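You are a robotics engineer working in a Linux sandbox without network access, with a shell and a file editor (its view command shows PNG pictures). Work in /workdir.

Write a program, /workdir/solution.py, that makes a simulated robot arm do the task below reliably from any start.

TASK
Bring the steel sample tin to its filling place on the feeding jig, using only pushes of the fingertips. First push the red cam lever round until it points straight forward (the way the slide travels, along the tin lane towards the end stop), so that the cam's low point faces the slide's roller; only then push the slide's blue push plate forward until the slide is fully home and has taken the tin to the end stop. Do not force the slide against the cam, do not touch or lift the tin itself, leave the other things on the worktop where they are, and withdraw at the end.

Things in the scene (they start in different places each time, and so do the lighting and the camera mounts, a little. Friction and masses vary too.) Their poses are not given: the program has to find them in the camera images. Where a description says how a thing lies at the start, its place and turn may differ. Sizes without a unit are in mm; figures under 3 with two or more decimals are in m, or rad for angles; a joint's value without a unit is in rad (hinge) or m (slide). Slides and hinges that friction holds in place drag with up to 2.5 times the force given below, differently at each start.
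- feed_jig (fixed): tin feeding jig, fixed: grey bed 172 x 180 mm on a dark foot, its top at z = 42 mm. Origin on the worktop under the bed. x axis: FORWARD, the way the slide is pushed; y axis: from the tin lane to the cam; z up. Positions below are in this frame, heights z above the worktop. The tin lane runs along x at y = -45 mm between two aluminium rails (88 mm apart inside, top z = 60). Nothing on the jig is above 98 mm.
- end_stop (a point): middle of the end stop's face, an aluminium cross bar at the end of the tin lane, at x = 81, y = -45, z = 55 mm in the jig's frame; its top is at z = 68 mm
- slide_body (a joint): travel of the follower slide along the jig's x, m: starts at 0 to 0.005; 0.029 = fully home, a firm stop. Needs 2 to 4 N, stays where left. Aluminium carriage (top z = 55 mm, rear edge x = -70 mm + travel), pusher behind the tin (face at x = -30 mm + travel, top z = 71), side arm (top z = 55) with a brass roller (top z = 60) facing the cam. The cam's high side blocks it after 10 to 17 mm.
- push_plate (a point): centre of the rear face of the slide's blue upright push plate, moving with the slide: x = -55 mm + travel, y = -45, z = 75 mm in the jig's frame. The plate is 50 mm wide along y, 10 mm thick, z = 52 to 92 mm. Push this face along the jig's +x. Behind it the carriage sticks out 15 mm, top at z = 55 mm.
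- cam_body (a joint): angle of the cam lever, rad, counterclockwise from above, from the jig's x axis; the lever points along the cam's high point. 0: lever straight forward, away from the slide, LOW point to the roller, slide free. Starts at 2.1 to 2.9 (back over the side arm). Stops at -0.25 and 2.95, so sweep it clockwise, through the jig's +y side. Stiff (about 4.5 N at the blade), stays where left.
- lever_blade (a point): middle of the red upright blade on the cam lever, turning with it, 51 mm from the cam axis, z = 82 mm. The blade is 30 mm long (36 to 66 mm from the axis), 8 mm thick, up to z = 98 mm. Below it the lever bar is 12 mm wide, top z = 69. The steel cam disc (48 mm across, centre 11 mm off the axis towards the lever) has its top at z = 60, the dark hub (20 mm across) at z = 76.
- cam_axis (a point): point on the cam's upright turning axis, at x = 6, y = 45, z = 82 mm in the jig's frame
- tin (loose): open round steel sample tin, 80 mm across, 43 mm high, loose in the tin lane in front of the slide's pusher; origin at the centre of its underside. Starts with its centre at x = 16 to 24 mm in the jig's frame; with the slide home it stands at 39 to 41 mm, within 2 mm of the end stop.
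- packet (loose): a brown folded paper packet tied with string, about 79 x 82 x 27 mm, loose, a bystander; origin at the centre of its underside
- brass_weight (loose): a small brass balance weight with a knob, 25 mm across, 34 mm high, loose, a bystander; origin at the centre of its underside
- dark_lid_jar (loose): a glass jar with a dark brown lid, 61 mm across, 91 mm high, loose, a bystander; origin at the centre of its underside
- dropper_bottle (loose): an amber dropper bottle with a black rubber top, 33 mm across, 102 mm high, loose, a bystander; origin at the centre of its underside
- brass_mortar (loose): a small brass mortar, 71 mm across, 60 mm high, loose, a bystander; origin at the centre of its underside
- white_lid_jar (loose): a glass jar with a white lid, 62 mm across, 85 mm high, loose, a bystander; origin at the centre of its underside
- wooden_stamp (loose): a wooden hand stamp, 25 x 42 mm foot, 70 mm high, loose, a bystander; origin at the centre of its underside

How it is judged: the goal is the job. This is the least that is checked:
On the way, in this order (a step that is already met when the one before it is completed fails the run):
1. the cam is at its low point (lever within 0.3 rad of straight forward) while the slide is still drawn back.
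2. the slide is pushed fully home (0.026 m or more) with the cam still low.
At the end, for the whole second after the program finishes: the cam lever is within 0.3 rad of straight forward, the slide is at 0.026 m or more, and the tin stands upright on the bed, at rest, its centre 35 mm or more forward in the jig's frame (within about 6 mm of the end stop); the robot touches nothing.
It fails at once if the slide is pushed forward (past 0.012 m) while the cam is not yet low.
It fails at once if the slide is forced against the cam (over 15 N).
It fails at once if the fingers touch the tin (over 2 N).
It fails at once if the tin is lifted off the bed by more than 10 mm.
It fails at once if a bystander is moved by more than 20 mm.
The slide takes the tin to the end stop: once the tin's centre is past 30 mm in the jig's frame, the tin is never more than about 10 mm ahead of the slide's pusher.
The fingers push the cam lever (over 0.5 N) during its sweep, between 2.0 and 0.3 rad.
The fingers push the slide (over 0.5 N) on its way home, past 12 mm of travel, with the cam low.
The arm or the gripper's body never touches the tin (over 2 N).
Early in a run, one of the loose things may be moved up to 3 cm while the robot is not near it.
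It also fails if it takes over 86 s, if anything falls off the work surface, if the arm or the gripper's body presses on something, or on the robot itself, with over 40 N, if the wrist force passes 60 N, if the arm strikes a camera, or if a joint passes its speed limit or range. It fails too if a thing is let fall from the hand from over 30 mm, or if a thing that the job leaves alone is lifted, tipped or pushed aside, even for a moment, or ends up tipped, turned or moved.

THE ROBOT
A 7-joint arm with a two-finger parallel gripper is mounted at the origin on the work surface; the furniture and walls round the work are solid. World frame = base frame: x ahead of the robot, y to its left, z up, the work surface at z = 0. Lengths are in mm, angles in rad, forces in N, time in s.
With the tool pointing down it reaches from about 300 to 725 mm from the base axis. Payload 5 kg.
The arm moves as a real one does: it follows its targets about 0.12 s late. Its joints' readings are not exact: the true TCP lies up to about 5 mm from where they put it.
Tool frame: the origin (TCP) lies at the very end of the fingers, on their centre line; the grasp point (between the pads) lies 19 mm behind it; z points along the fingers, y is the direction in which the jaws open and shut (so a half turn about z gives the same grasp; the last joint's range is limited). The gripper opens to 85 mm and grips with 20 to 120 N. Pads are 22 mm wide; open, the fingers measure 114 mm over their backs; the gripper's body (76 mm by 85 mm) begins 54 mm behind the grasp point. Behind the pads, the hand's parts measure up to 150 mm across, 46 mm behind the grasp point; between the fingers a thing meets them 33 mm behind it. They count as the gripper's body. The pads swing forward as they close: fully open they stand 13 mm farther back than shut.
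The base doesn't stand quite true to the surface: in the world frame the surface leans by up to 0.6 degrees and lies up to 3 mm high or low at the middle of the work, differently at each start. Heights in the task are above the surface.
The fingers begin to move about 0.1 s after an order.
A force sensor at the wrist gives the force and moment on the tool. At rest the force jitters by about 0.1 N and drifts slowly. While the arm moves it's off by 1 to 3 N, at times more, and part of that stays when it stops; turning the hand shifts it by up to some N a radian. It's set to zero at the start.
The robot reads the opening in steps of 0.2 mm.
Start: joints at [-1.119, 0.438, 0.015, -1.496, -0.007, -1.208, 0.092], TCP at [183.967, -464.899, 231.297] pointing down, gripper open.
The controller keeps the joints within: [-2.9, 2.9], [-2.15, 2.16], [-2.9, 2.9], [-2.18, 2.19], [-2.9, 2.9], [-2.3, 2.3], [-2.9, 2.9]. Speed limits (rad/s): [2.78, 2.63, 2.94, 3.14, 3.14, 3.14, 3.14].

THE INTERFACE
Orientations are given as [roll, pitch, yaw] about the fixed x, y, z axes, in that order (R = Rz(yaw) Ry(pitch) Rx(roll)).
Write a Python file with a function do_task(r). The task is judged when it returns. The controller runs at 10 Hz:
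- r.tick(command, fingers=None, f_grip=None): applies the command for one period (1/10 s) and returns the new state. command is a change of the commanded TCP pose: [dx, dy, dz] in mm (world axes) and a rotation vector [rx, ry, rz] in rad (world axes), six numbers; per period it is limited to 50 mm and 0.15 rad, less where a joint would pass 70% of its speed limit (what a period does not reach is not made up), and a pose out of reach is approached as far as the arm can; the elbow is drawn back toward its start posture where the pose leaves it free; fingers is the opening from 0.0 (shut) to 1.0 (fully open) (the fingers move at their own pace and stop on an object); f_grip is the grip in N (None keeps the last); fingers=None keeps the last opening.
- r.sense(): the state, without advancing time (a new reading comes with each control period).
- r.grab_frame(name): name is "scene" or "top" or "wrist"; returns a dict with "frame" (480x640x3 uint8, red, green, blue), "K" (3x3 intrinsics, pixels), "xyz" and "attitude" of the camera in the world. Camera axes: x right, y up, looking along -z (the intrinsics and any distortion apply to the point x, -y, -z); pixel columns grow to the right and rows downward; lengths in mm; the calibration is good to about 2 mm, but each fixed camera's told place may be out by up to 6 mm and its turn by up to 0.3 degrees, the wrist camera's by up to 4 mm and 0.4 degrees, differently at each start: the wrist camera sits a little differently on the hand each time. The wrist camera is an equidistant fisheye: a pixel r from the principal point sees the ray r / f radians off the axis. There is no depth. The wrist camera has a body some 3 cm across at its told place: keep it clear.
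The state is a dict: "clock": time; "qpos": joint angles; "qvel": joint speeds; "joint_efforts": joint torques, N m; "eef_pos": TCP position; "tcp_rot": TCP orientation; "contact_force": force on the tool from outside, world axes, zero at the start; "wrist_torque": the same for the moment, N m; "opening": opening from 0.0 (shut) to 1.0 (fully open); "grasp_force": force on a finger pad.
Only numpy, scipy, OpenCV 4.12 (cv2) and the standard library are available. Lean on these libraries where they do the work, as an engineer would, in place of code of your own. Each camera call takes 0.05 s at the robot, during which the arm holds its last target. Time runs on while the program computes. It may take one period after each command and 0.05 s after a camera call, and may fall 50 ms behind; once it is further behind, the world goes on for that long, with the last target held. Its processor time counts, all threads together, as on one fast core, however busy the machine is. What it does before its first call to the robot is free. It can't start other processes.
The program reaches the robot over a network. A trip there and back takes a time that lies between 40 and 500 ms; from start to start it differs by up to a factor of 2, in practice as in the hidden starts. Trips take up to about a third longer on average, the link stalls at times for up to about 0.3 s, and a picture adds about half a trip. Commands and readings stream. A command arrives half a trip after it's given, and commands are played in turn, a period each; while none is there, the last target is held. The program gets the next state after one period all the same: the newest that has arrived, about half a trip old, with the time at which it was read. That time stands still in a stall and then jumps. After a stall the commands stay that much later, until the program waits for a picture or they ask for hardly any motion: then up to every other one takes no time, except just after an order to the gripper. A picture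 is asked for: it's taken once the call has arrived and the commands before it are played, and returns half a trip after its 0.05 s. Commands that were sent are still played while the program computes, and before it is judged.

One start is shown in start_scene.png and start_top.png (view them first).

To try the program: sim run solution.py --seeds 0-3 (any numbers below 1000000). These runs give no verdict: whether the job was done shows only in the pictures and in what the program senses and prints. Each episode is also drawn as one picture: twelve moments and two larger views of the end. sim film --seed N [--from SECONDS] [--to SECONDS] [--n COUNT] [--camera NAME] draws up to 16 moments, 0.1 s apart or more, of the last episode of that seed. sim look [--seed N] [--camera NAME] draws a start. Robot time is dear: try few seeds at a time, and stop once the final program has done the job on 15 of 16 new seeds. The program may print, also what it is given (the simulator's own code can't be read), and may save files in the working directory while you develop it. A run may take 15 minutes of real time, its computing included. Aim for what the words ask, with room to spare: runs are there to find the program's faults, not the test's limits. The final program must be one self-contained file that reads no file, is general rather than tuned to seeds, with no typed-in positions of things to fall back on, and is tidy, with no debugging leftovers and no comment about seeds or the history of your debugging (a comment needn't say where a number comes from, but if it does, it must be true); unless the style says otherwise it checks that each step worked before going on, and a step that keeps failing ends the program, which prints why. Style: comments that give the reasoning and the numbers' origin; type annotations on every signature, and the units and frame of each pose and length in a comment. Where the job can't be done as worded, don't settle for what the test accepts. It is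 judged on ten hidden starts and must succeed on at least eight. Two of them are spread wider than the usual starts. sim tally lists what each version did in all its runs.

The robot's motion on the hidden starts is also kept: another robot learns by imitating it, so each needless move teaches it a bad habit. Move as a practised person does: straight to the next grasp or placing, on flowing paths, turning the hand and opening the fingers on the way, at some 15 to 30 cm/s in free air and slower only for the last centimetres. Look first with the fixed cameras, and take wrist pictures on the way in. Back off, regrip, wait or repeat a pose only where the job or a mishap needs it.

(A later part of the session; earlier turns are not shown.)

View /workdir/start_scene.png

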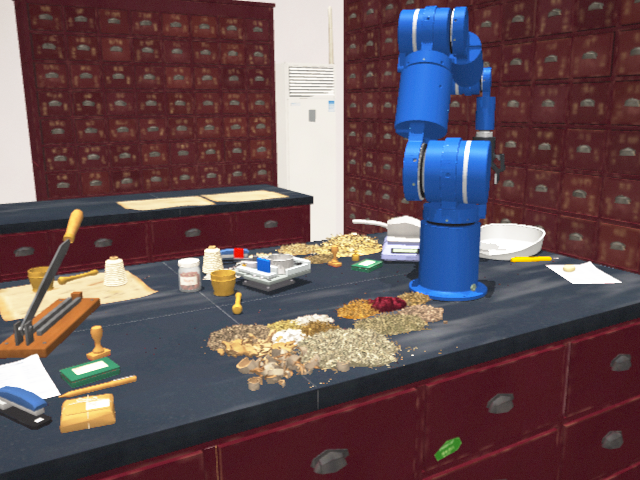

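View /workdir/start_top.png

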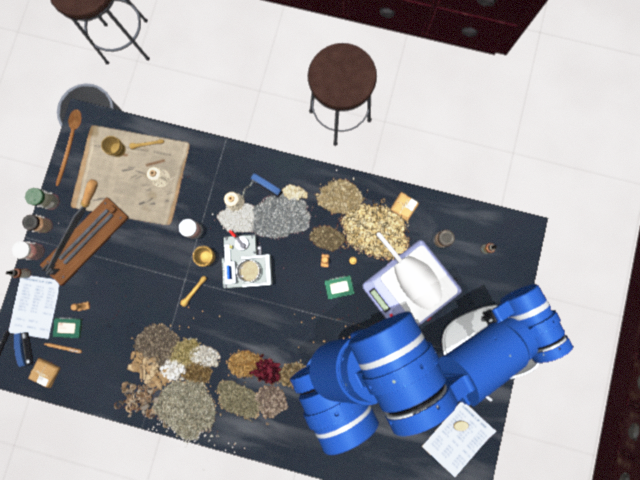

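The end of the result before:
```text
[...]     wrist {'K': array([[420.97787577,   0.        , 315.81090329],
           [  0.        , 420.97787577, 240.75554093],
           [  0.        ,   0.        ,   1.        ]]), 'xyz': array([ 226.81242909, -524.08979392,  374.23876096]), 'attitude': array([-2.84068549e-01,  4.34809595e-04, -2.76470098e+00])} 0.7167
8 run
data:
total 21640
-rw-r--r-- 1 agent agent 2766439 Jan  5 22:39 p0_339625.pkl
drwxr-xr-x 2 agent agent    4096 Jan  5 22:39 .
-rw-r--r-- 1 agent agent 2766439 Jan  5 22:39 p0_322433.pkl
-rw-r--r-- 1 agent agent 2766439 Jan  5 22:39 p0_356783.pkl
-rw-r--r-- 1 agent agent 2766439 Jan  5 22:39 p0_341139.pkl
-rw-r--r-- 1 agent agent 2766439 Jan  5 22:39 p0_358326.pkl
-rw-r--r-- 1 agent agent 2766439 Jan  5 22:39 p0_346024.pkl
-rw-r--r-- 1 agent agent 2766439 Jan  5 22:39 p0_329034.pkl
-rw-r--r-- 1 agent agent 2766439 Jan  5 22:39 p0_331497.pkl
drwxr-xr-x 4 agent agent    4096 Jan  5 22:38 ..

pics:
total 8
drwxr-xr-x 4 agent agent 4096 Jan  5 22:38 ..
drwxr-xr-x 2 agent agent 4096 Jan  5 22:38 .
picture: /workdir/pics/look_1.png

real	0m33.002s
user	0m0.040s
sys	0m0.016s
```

```bash
cd /workdir; i=0; for k in 346024 358326 329034 331497 356783 322433 341139 339625; do mv data/p0_$k.pkl data/s$i.pkl; i=$((i+1)); done
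cat > v.py <<'E'
import pickle,cv2,numpy as np
D=[pickle.load(open(f'data/s{i}.pkl','rb')) for i in range(8)]
for n in ('top','scene'):
    im=[d[n]['frame'][...,::-1] for d in D]+[D[0]['wrist']['frame'][...,::-1]]
    cv2.imwrite(f'pics/m_{n}.png',np.vstack([np.hstack(im[i:i+3]) for i in (0,3,6)]))
E
python3 v.py; ls pics data
```

View /workdir/pics/m_top.png

View /workdir/pics/m_scene.png

```text
data:
s0.pkl
s1.pkl
s2.pkl
s3.pkl
s4.pkl
s5.pkl
s6.pkl
s7.pkl

pics:
look_1.png
m_scene.png
m_top.png
```

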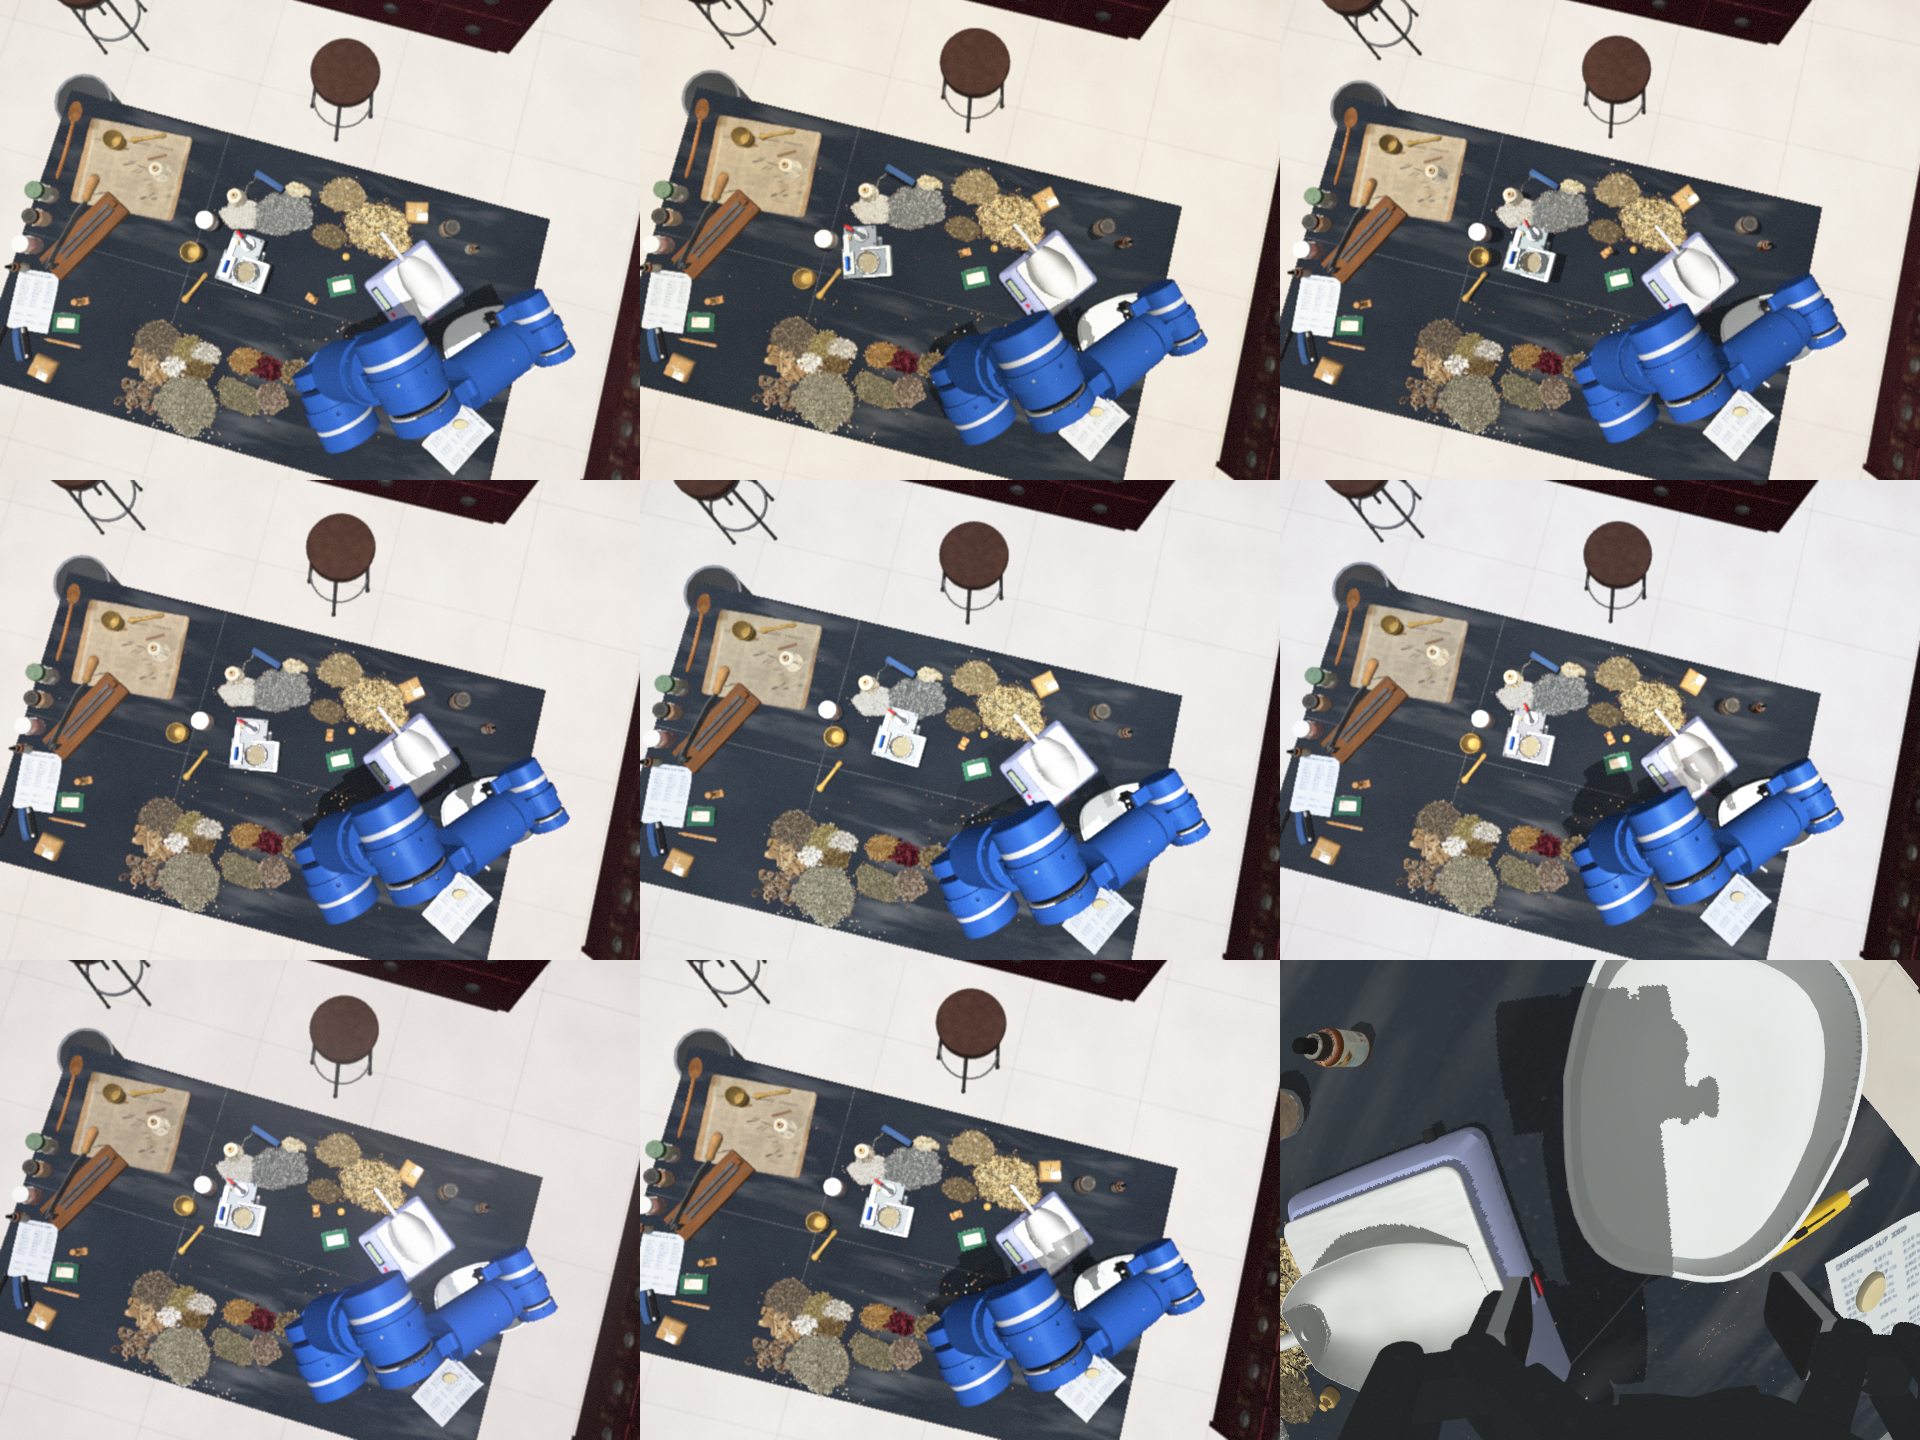

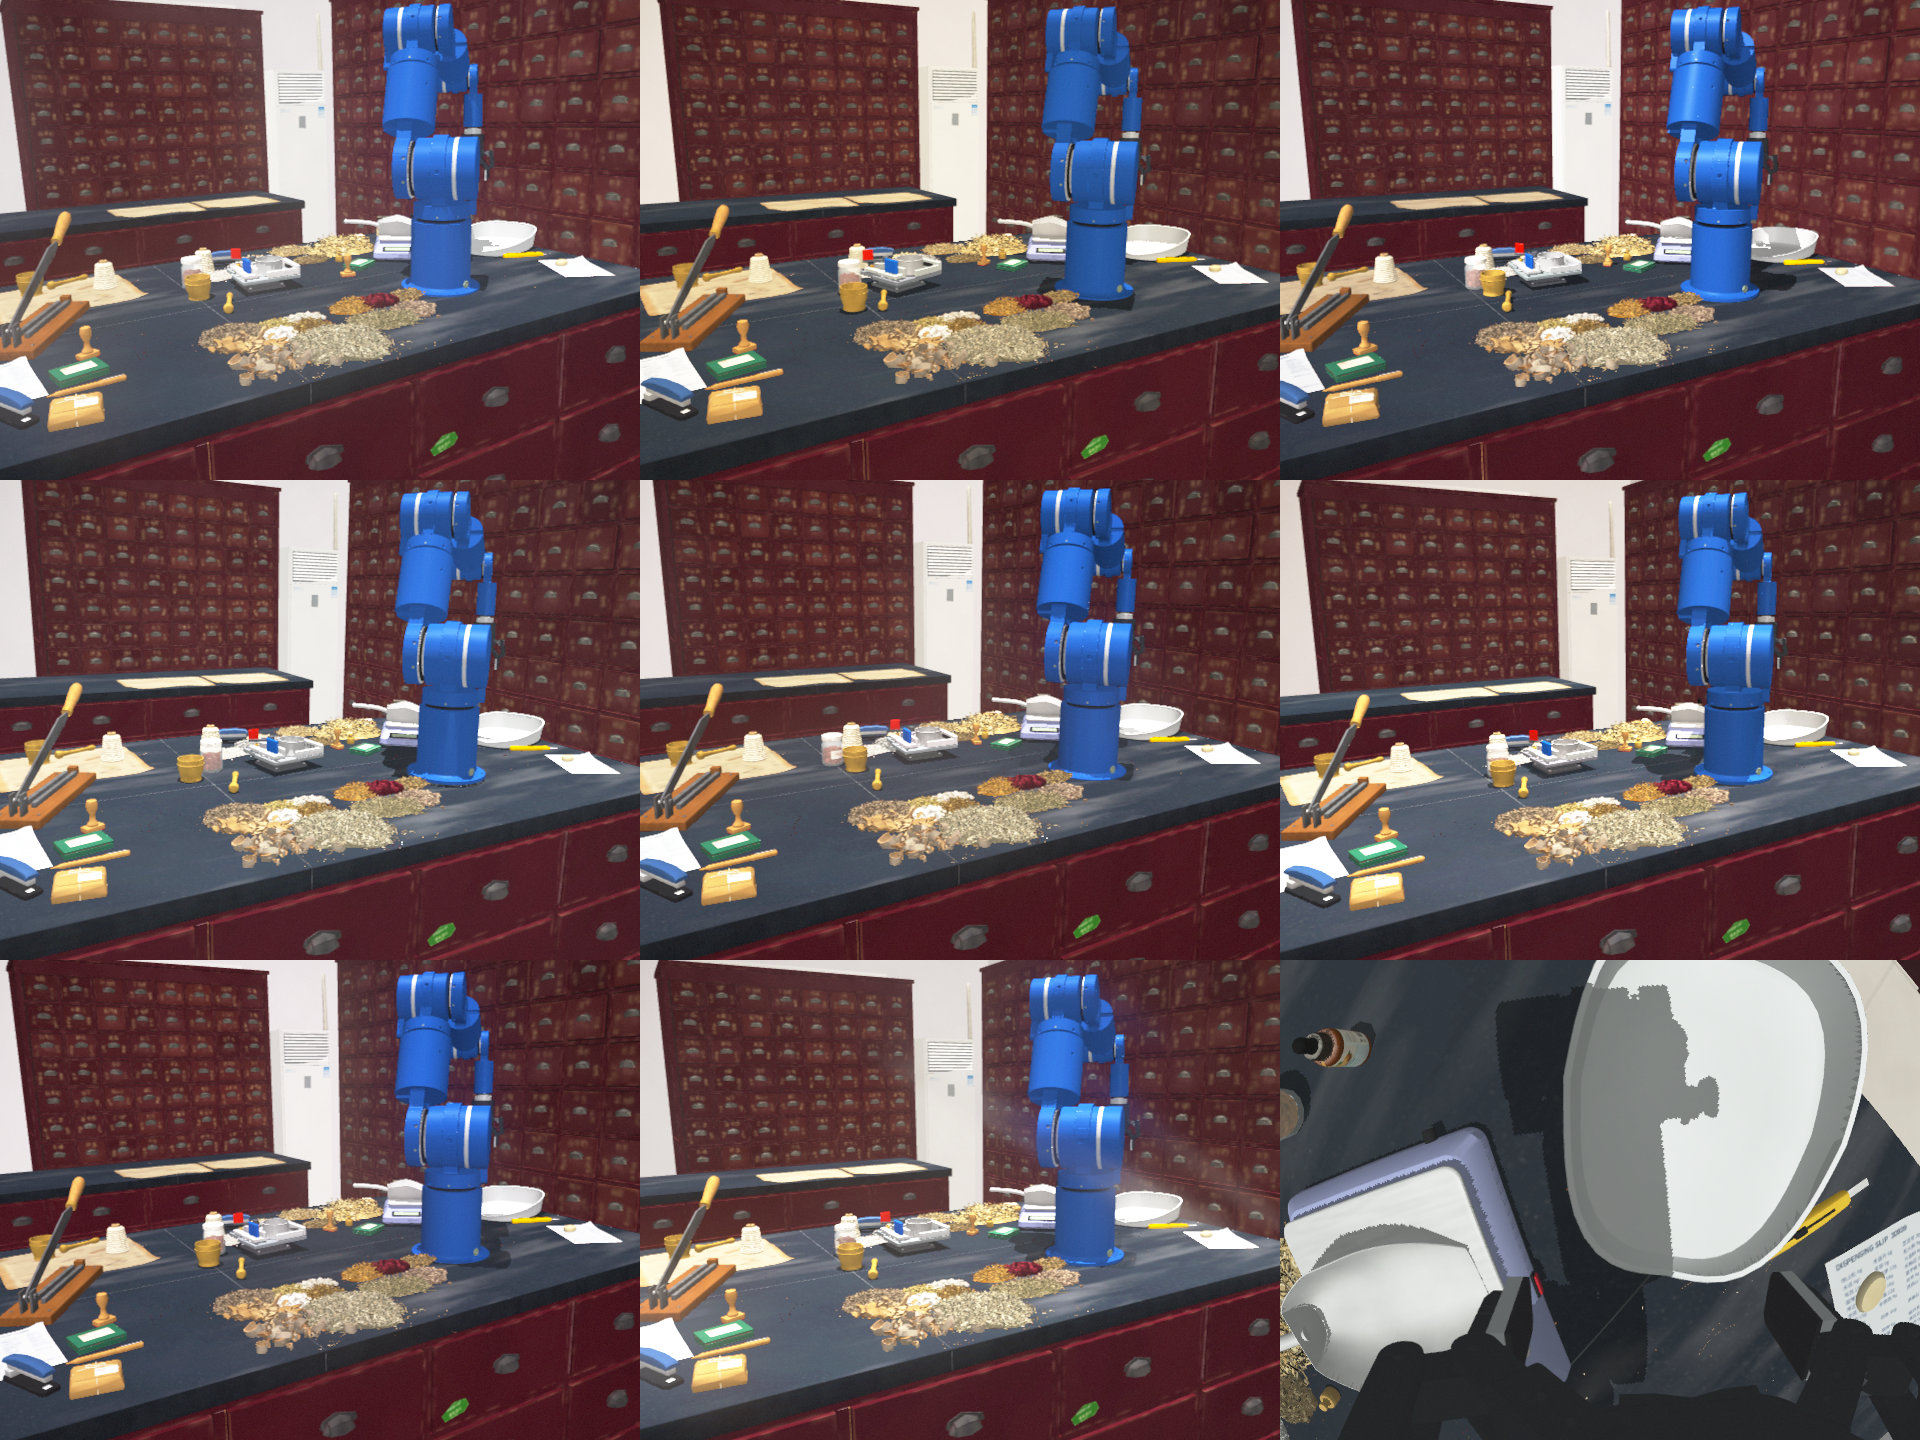

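```bash
cd /workdir; cat > v.py <<'E'
import pickle,cv2,numpy as np
from scipy.spatial.transform import Rotation as R
D=[pickle.load(open(f'data/s{i}.pkl','rb')) for i in range(8)]
a=[cv2.resize(d['top']['frame'][205:305,195:295,::-1],None,fx=4,fy=4,interpolation=cv2.INTER_CUBIC) for d in D]
b=[cv2.resize(d['scene']['frame'][220:320,215:315,::-1],None,fx=4,fy=4,interpolation=cv2.INTER_CUBIC) for d in D]
cv2.imwrite('pics/z.png',np.vstack([np.hstack(a[:4]),np.hstack(a[4:]),np.hstack(b[:4])]))
for d in D[:3]:
    Rt=R.from_euler('xyz',d['s']['tcp_rot']); w=d['wrist']
    print(Rt.inv().apply(w['xyz']-d['s']['eef_pos']),(Rt.inv()*R.from_euler('xyz',w['attitude'])).as_matrix().round(3))
E
python3 v.py
```

View /workdir/pics/z.png

```text
[  70.97494435  -18.0129917  -143.55853036] [[-0.     0.96   0.279]
 [ 1.    -0.     0.   ]
 [ 0.     0.279 -0.96 ]]
[  70.97429743  -18.00901948 -143.55716798] [[-0.     0.96   0.279]
 [ 1.    -0.     0.   ]
 [ 0.     0.279 -0.96 ]]
[  70.97810887  -18.00276168 -143.55328722] [[-0.     0.96   0.279]
 [ 1.    -0.     0.   ]
 [ 0.     0.279 -0.96 ]]
```

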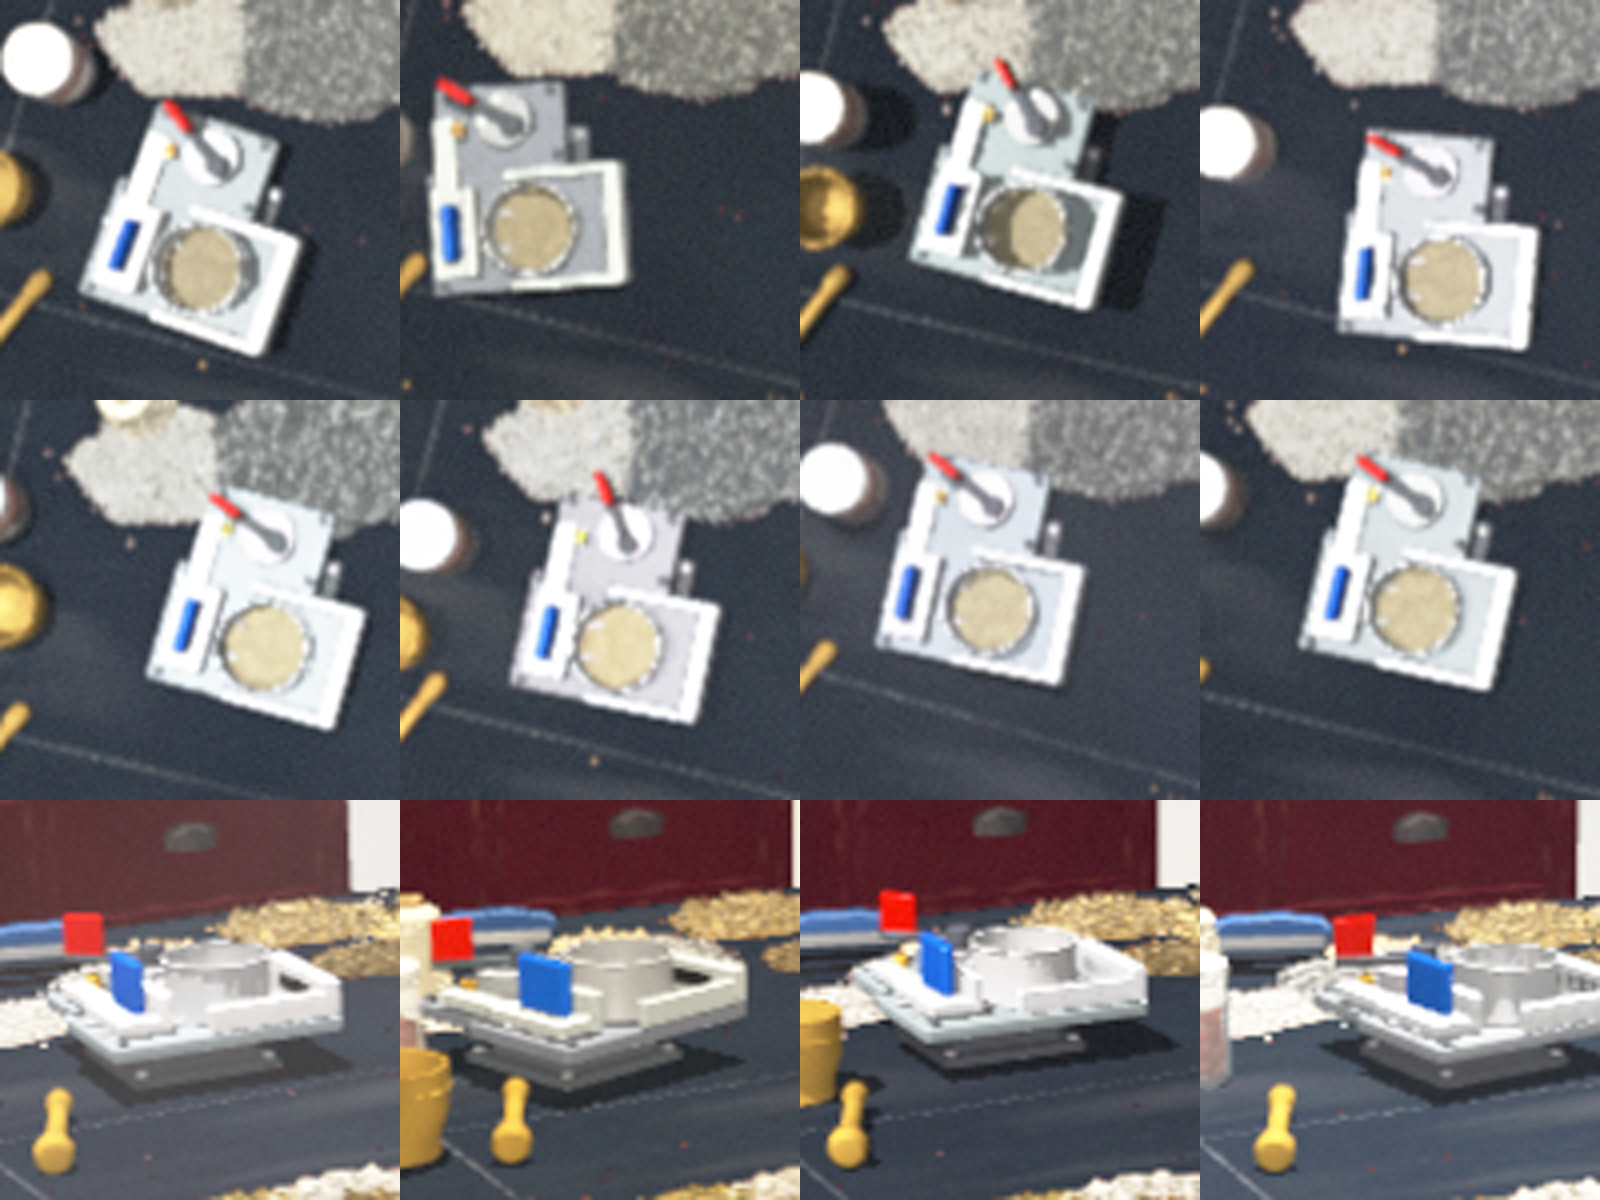

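```bash
cd /workdir; cat > base.py <<'E'
import numpy as np, cv2, pickle
from scipy.spatial.transform import Rotation
from scipy.interpolate import CubicSpline
def rz(a): return Rotation.from_euler('z',a).as_matrix()
class View:
    def __init__(s,f,fish):
        s.img=f['frame'];s.K=np.array(f['K']);s.p=np.array(f['xyz']);s.fish=fish
        s.R=Rotation.from_euler('xyz',f['attitude']).as_matrix()@np.diag([1,-1,-1])
    def project(s,P):
        c=(np.atleast_2d(P)-s.p)@s.R
        if s.fish:
            r=np.hypot(c[:,0],c[:,1])+1e-9; u=c[:,:2]*(np.arctan2(r,c[:,2])/r)[:,None]
        else: u=c[:,:2]/c[:,2:]
        return u*s.K[0,0]+s.K[:2,2]
    def on_plane(s,px,z):
        u=(np.atleast_2d(px)-s.K[:2,2])/s.K[0,0]
        if s.fish:
            r=np.hypot(*u.T)+1e-9;u=u*(np.tan(r)/r)[:,None]
        d=np.c_[u,np.ones(len(u))]@s.R.T
        return s.p+d*((z-s.p[2])/d[:,2])[:,None]
def blobs(v,m,z):
    n,l,st,c=cv2.connectedComponentsWithStats(m.astype(np.uint8))
    k=((v.p[2]-z)/v.K[0,0])**2
    return [(v.on_plane(c[i],z)[0],st[i,4]*k) for i in range(1,n) if 80<st[i,4]*k<1600]
def coarse(v,verb=False):
    r,g,b=v.img.astype(float).transpose(2,0,1)
    B=blobs(v,(b-r>70)&(b-g>35),85);Rr=blobs(v,(r-np.maximum(g,b)>70)&(abs(g-b)<30),90)
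    out=[]
    A=np.linspace(2.0,3.0,50);off=np.c_[6+51*np.cos(A)+47.5,90+51*np.sin(A)]
    for p,a in B:
        for q,a2 in Rr:
            d=np.linalg.norm((q-p)[:2])
            if 88<d<150:
                i=np.argmin(abs(np.hypot(*off.T)-d))
                yaw=np.arctan2(*(q-p)[1::-1])-np.arctan2(off[i,1],off[i,0])
                o=p-rz(yaw)@[-47.5,-45,85]
                out.append((o,yaw,A[i]))
                if verb: print(o.round(),round(yaw,3),A[i].round(2),a,a2,len(B),len(Rr))
    return out[0]
E
python3 -c "
from base import *
for i in range(8): coarse(View(pickle.load(open(f'data/s{i}.pkl','rb'))['top'],False),True)"
cat base.py > probe1.py; cat >> probe1.py <<'E'
def do_task(r):
    s=r.sense(); cur=np.r_[s['eef_pos'],s['tcp_rot'][2]]
    top=r.grab_frame('top'); o,yaw,a=coarse(View(top,False),True)
    W=lambda *p: np.r_[o+rz(yaw)@p,yaw+np.pi/2]
    def go(pts,T):
        nonlocal cur
        P=np.array([cur]+pts);sp=CubicSpline(np.linspace(0,1,len(P)),P)
        for t in np.linspace(0,1,int(T*10)+1)[1:]:
            n=sp(t*t*(3-2*t));d=n-cur;cur=n
            r.tick([*d[:3],0,0,d[3]],fingers=0.0)
    D={'top':top,'w':[]}
    def shot():
        f=r.grab_frame('wrist');s=r.sense();D['w'].append(f);print(s['clock'],(s['eef_pos']-cur[:3]).round(2),s['tcp_rot'].round(3),cur.round(3),s['qpos'].round(2),s['contact_force'].round(1))
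    go([np.r_[370,-100,220,(cur[3]+yaw+np.pi/2)/2],W(10,-30,185)],4);shot();shot()
    go([W(-30,0,150)],1);shot()
    go([W(-10,-25,130)],1);shot()
    go([W(-75,-45,120)],1);shot()
    D['scene']=r.grab_frame('scene')
    pickle.dump(D,open('data/p1_%d.pkl'%int(abs(top['xyz'][0])*1000),'wb'))
E
sim run probe1.py --seeds 0-2
python3 -c "
import pickle,cv2,numpy as np
D=[pickle.load(open(f'data/p1_{k}.pkl','rb')) for k in (346024,358326,329034)]
cv2.imwrite('pics/z.png',np.vstack([np.hstack([d['w'][i]['frame'][...,::-1] for d in D]) for i in (0,3,4)]))"
```

View /workdir/pics/z.png

```text
[418. 321.   0.] -1.865 2.53 468.40500878885103 325.65244283379326 1 1
[423. 380.   0.] -1.526 2.53 580.359853813878 345.8360339871626 2 2
[443. 296.   0.] -1.858 2.33 433.56995899052134 227.29321125849725 2 1
[387. 283.   0.] -1.674 2.71 464.7764812961367 260.41315796116396 1 2
[450. 247.   0.] -1.859 2.8 440.73194926773783 241.8971244264591 1 1
[430. 294.   0.] -1.772 2.16 480.29344385029304 262.386271566431 1 1
[441. 322.   0.] -1.749 2.63 471.47472662969545 264.17893621707253 1 1
[449. 274.  -0.] -1.794 2.71 485.3990022423312 275.47107436117665 1 1
seed 0: ran (10.07 s)
  peaks (forces smoothed over 0.04 s; joint_speed as a share of its limit): {'wrist_N': 0.67, 'joint_speed': 0.22}
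  printed:
    [419. 321.   0.] -1.864 2.53 480.1151340085723 325.65244283379326 1 1
    4.4333 [ 0.64 -1.14  0.48] [ 3.141e+00 -2.000e-03 -2.930e-01] [ 3.87111e+02  3.20236e+02  1.85000e+02 -2.93000e-01] [ 0.55  0.42  0.32 -1.67 -0.15 -1.08  1.2 ] [-3.2 -0.6 -0.2]
    4.6833 [ 0.98 -1.57  0.7 ] [ 3.14e+00 -3.00e-03 -2.94e-01] [ 3.87111e+02  3.20236e+02  1.85000e+02 -2.93000e-01] [ 0.55  0.42  0.31 -1.66 -0.15 -1.08  1.2 ] [-3.2 -1.   0.2]
    5.9417 [-0.   -1.12  0.08] [ 3.14  -0.    -0.293] [ 4.27388e+02  3.49863e+02  1.50000e+02 -2.93000e-01] [ 0.6   0.58  0.24 -1.51 -0.15 -1.07  1.18] [-2.5 -0.7 -0.1]
    7.2 [ 0.3  -0.39  0.76] [ 3.141 -0.    -0.293] [ 3.97676e+02  3.37939e+02  1.30000e+02 -2.93000e-01] [ 0.68  0.56  0.15 -1.61 -0.1  -0.98  1.16] [-3.  -0.6 -0.1]
    8.45 [-0.46 -0.29  0.03] [ 3.142e+00  1.000e-03 -2.920e-01] [ 3.97309e+02  4.05945e+02  1.20000e+02 -2.93000e-01] [ 0.78  0.67  0.15 -1.45 -0.11 -1.03  1.25] [-3.3 -0.6  0.1]
seed 1: ran (11.08 s)
  peaks (forces smoothed over 0.04 s; joint_speed as a share of its limit): {'wrist_N': 0.69, 'joint_speed': 0.23}
  printed:
    [423. 380.   0.] -1.526 2.53 580.359853813878 345.8360339871626 2 2
    4.675 [ 1.05 -1.35  0.53] [ 3.139e+00 -3.000e-03  4.400e-02] [3.93864e+02 3.68632e+02 1.85000e+02 4.50000e-02] [ 0.58  0.49  0.38 -1.55 -0.2  -1.14  0.95] [ 1.   2.  -0.2]
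    5.0667 [ 0.73 -1.01  0.84] [ 3.141e+00 -2.000e-03  4.400e-02] [3.93864e+02 3.68632e+02 1.85000e+02 4.50000e-02] [ 0.58  0.49  0.38 -1.55 -0.19 -1.14  0.95] [0.7 2.4 0.1]
    6.4667 [ 1.07 -0.31  0.2 ] [ 3.141e+00 -3.000e-03  4.300e-02] [4.22030e+02 4.09944e+02 1.50000e+02 4.50000e-02] [ 0.66  0.65  0.3  -1.39 -0.2  -1.14  0.95] [ 0.9  2.7 -0.2]
    7.875 [ 0.32 -0.42  0.72] [ 3.141 -0.     0.045] [3.97957e+02 3.88837e+02 1.30000e+02 4.50000e-02] [ 0.72  0.62  0.2  -1.5  -0.13 -1.03  0.91] [1.  2.7 0.1]
    9.2917 [ 0.05 -0.63  0.24] [3.141 0.    0.045] [3.75046e+02 4.52869e+02 1.20000e+02 4.50000e-02] [ 0.84  0.7   0.18 -1.38 -0.13 -1.07  1.  ] [0.8 3.  0.1]
seed 2: ran (10.81 s)
  peaks (forces smoothed over 0.04 s; joint_speed as a share of its limit): {'wrist_N': 0.66, 'joint_speed': 0.22}
  printed:
    [443. 295.   0.] -1.857 2.33 445.61356896248026 227.29321125849725 2 1
    4.6167 [ 1.06 -1.46  0.74] [ 3.14e+00 -3.00e-03 -2.88e-01] [ 4.11652e+02  2.94328e+02  1.85000e+02 -2.86000e-01] [ 0.49  0.43  0.3  -1.65 -0.14 -1.09  1.12] [0.2 0.3 0.5]
    4.9667 [ 0.39 -1.22  0.66] [ 3.141e+00 -1.000e-03 -2.870e-01] [ 4.11652e+02  2.94328e+02  1.85000e+02 -2.86000e-01] [ 0.49  0.43  0.3  -1.65 -0.14 -1.09  1.12] [0.  0.6 0. ]
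    6.3333 [ 0.12 -1.1   0.16] [ 3.14e+00 -1.00e-03 -2.86e-01] [ 4.51727e+02  3.24229e+02  1.50000e+02 -2.86000e-01] [ 0.55  0.59  0.24 -1.49 -0.15 -1.08  1.1 ] [ 0.3  0.6 -0.2]
    7.7 [ 0.31 -0.38  0.75] [ 3.141e+00 -1.000e-03 -2.860e-01] [ 4.22097e+02  3.12102e+02  1.30000e+02 -2.86000e-01] [ 0.62  0.57  0.15 -1.6  -0.1  -0.98  1.08] [ 0.1  0.8 -0.1]
    9.05 [-0.35 -0.21  0.08] [ 3.141e+00  1.000e-03 -2.860e-01] [ 4.21265e+02  3.80104e+02  1.20000e+02 -2.86000e-01] [ 0.72  0.67  0.15 -1.45 -0.11 -1.03  1.18] [0.  0.6 0. ]
seed 0 drawn, picture: /workdir/pics/film_11_0.png
seed 1 drawn, picture: /workdir/pics/film_11_1.png
seed 2 drawn, picture: /workdir/pics/film_11_2.png
3 run
```

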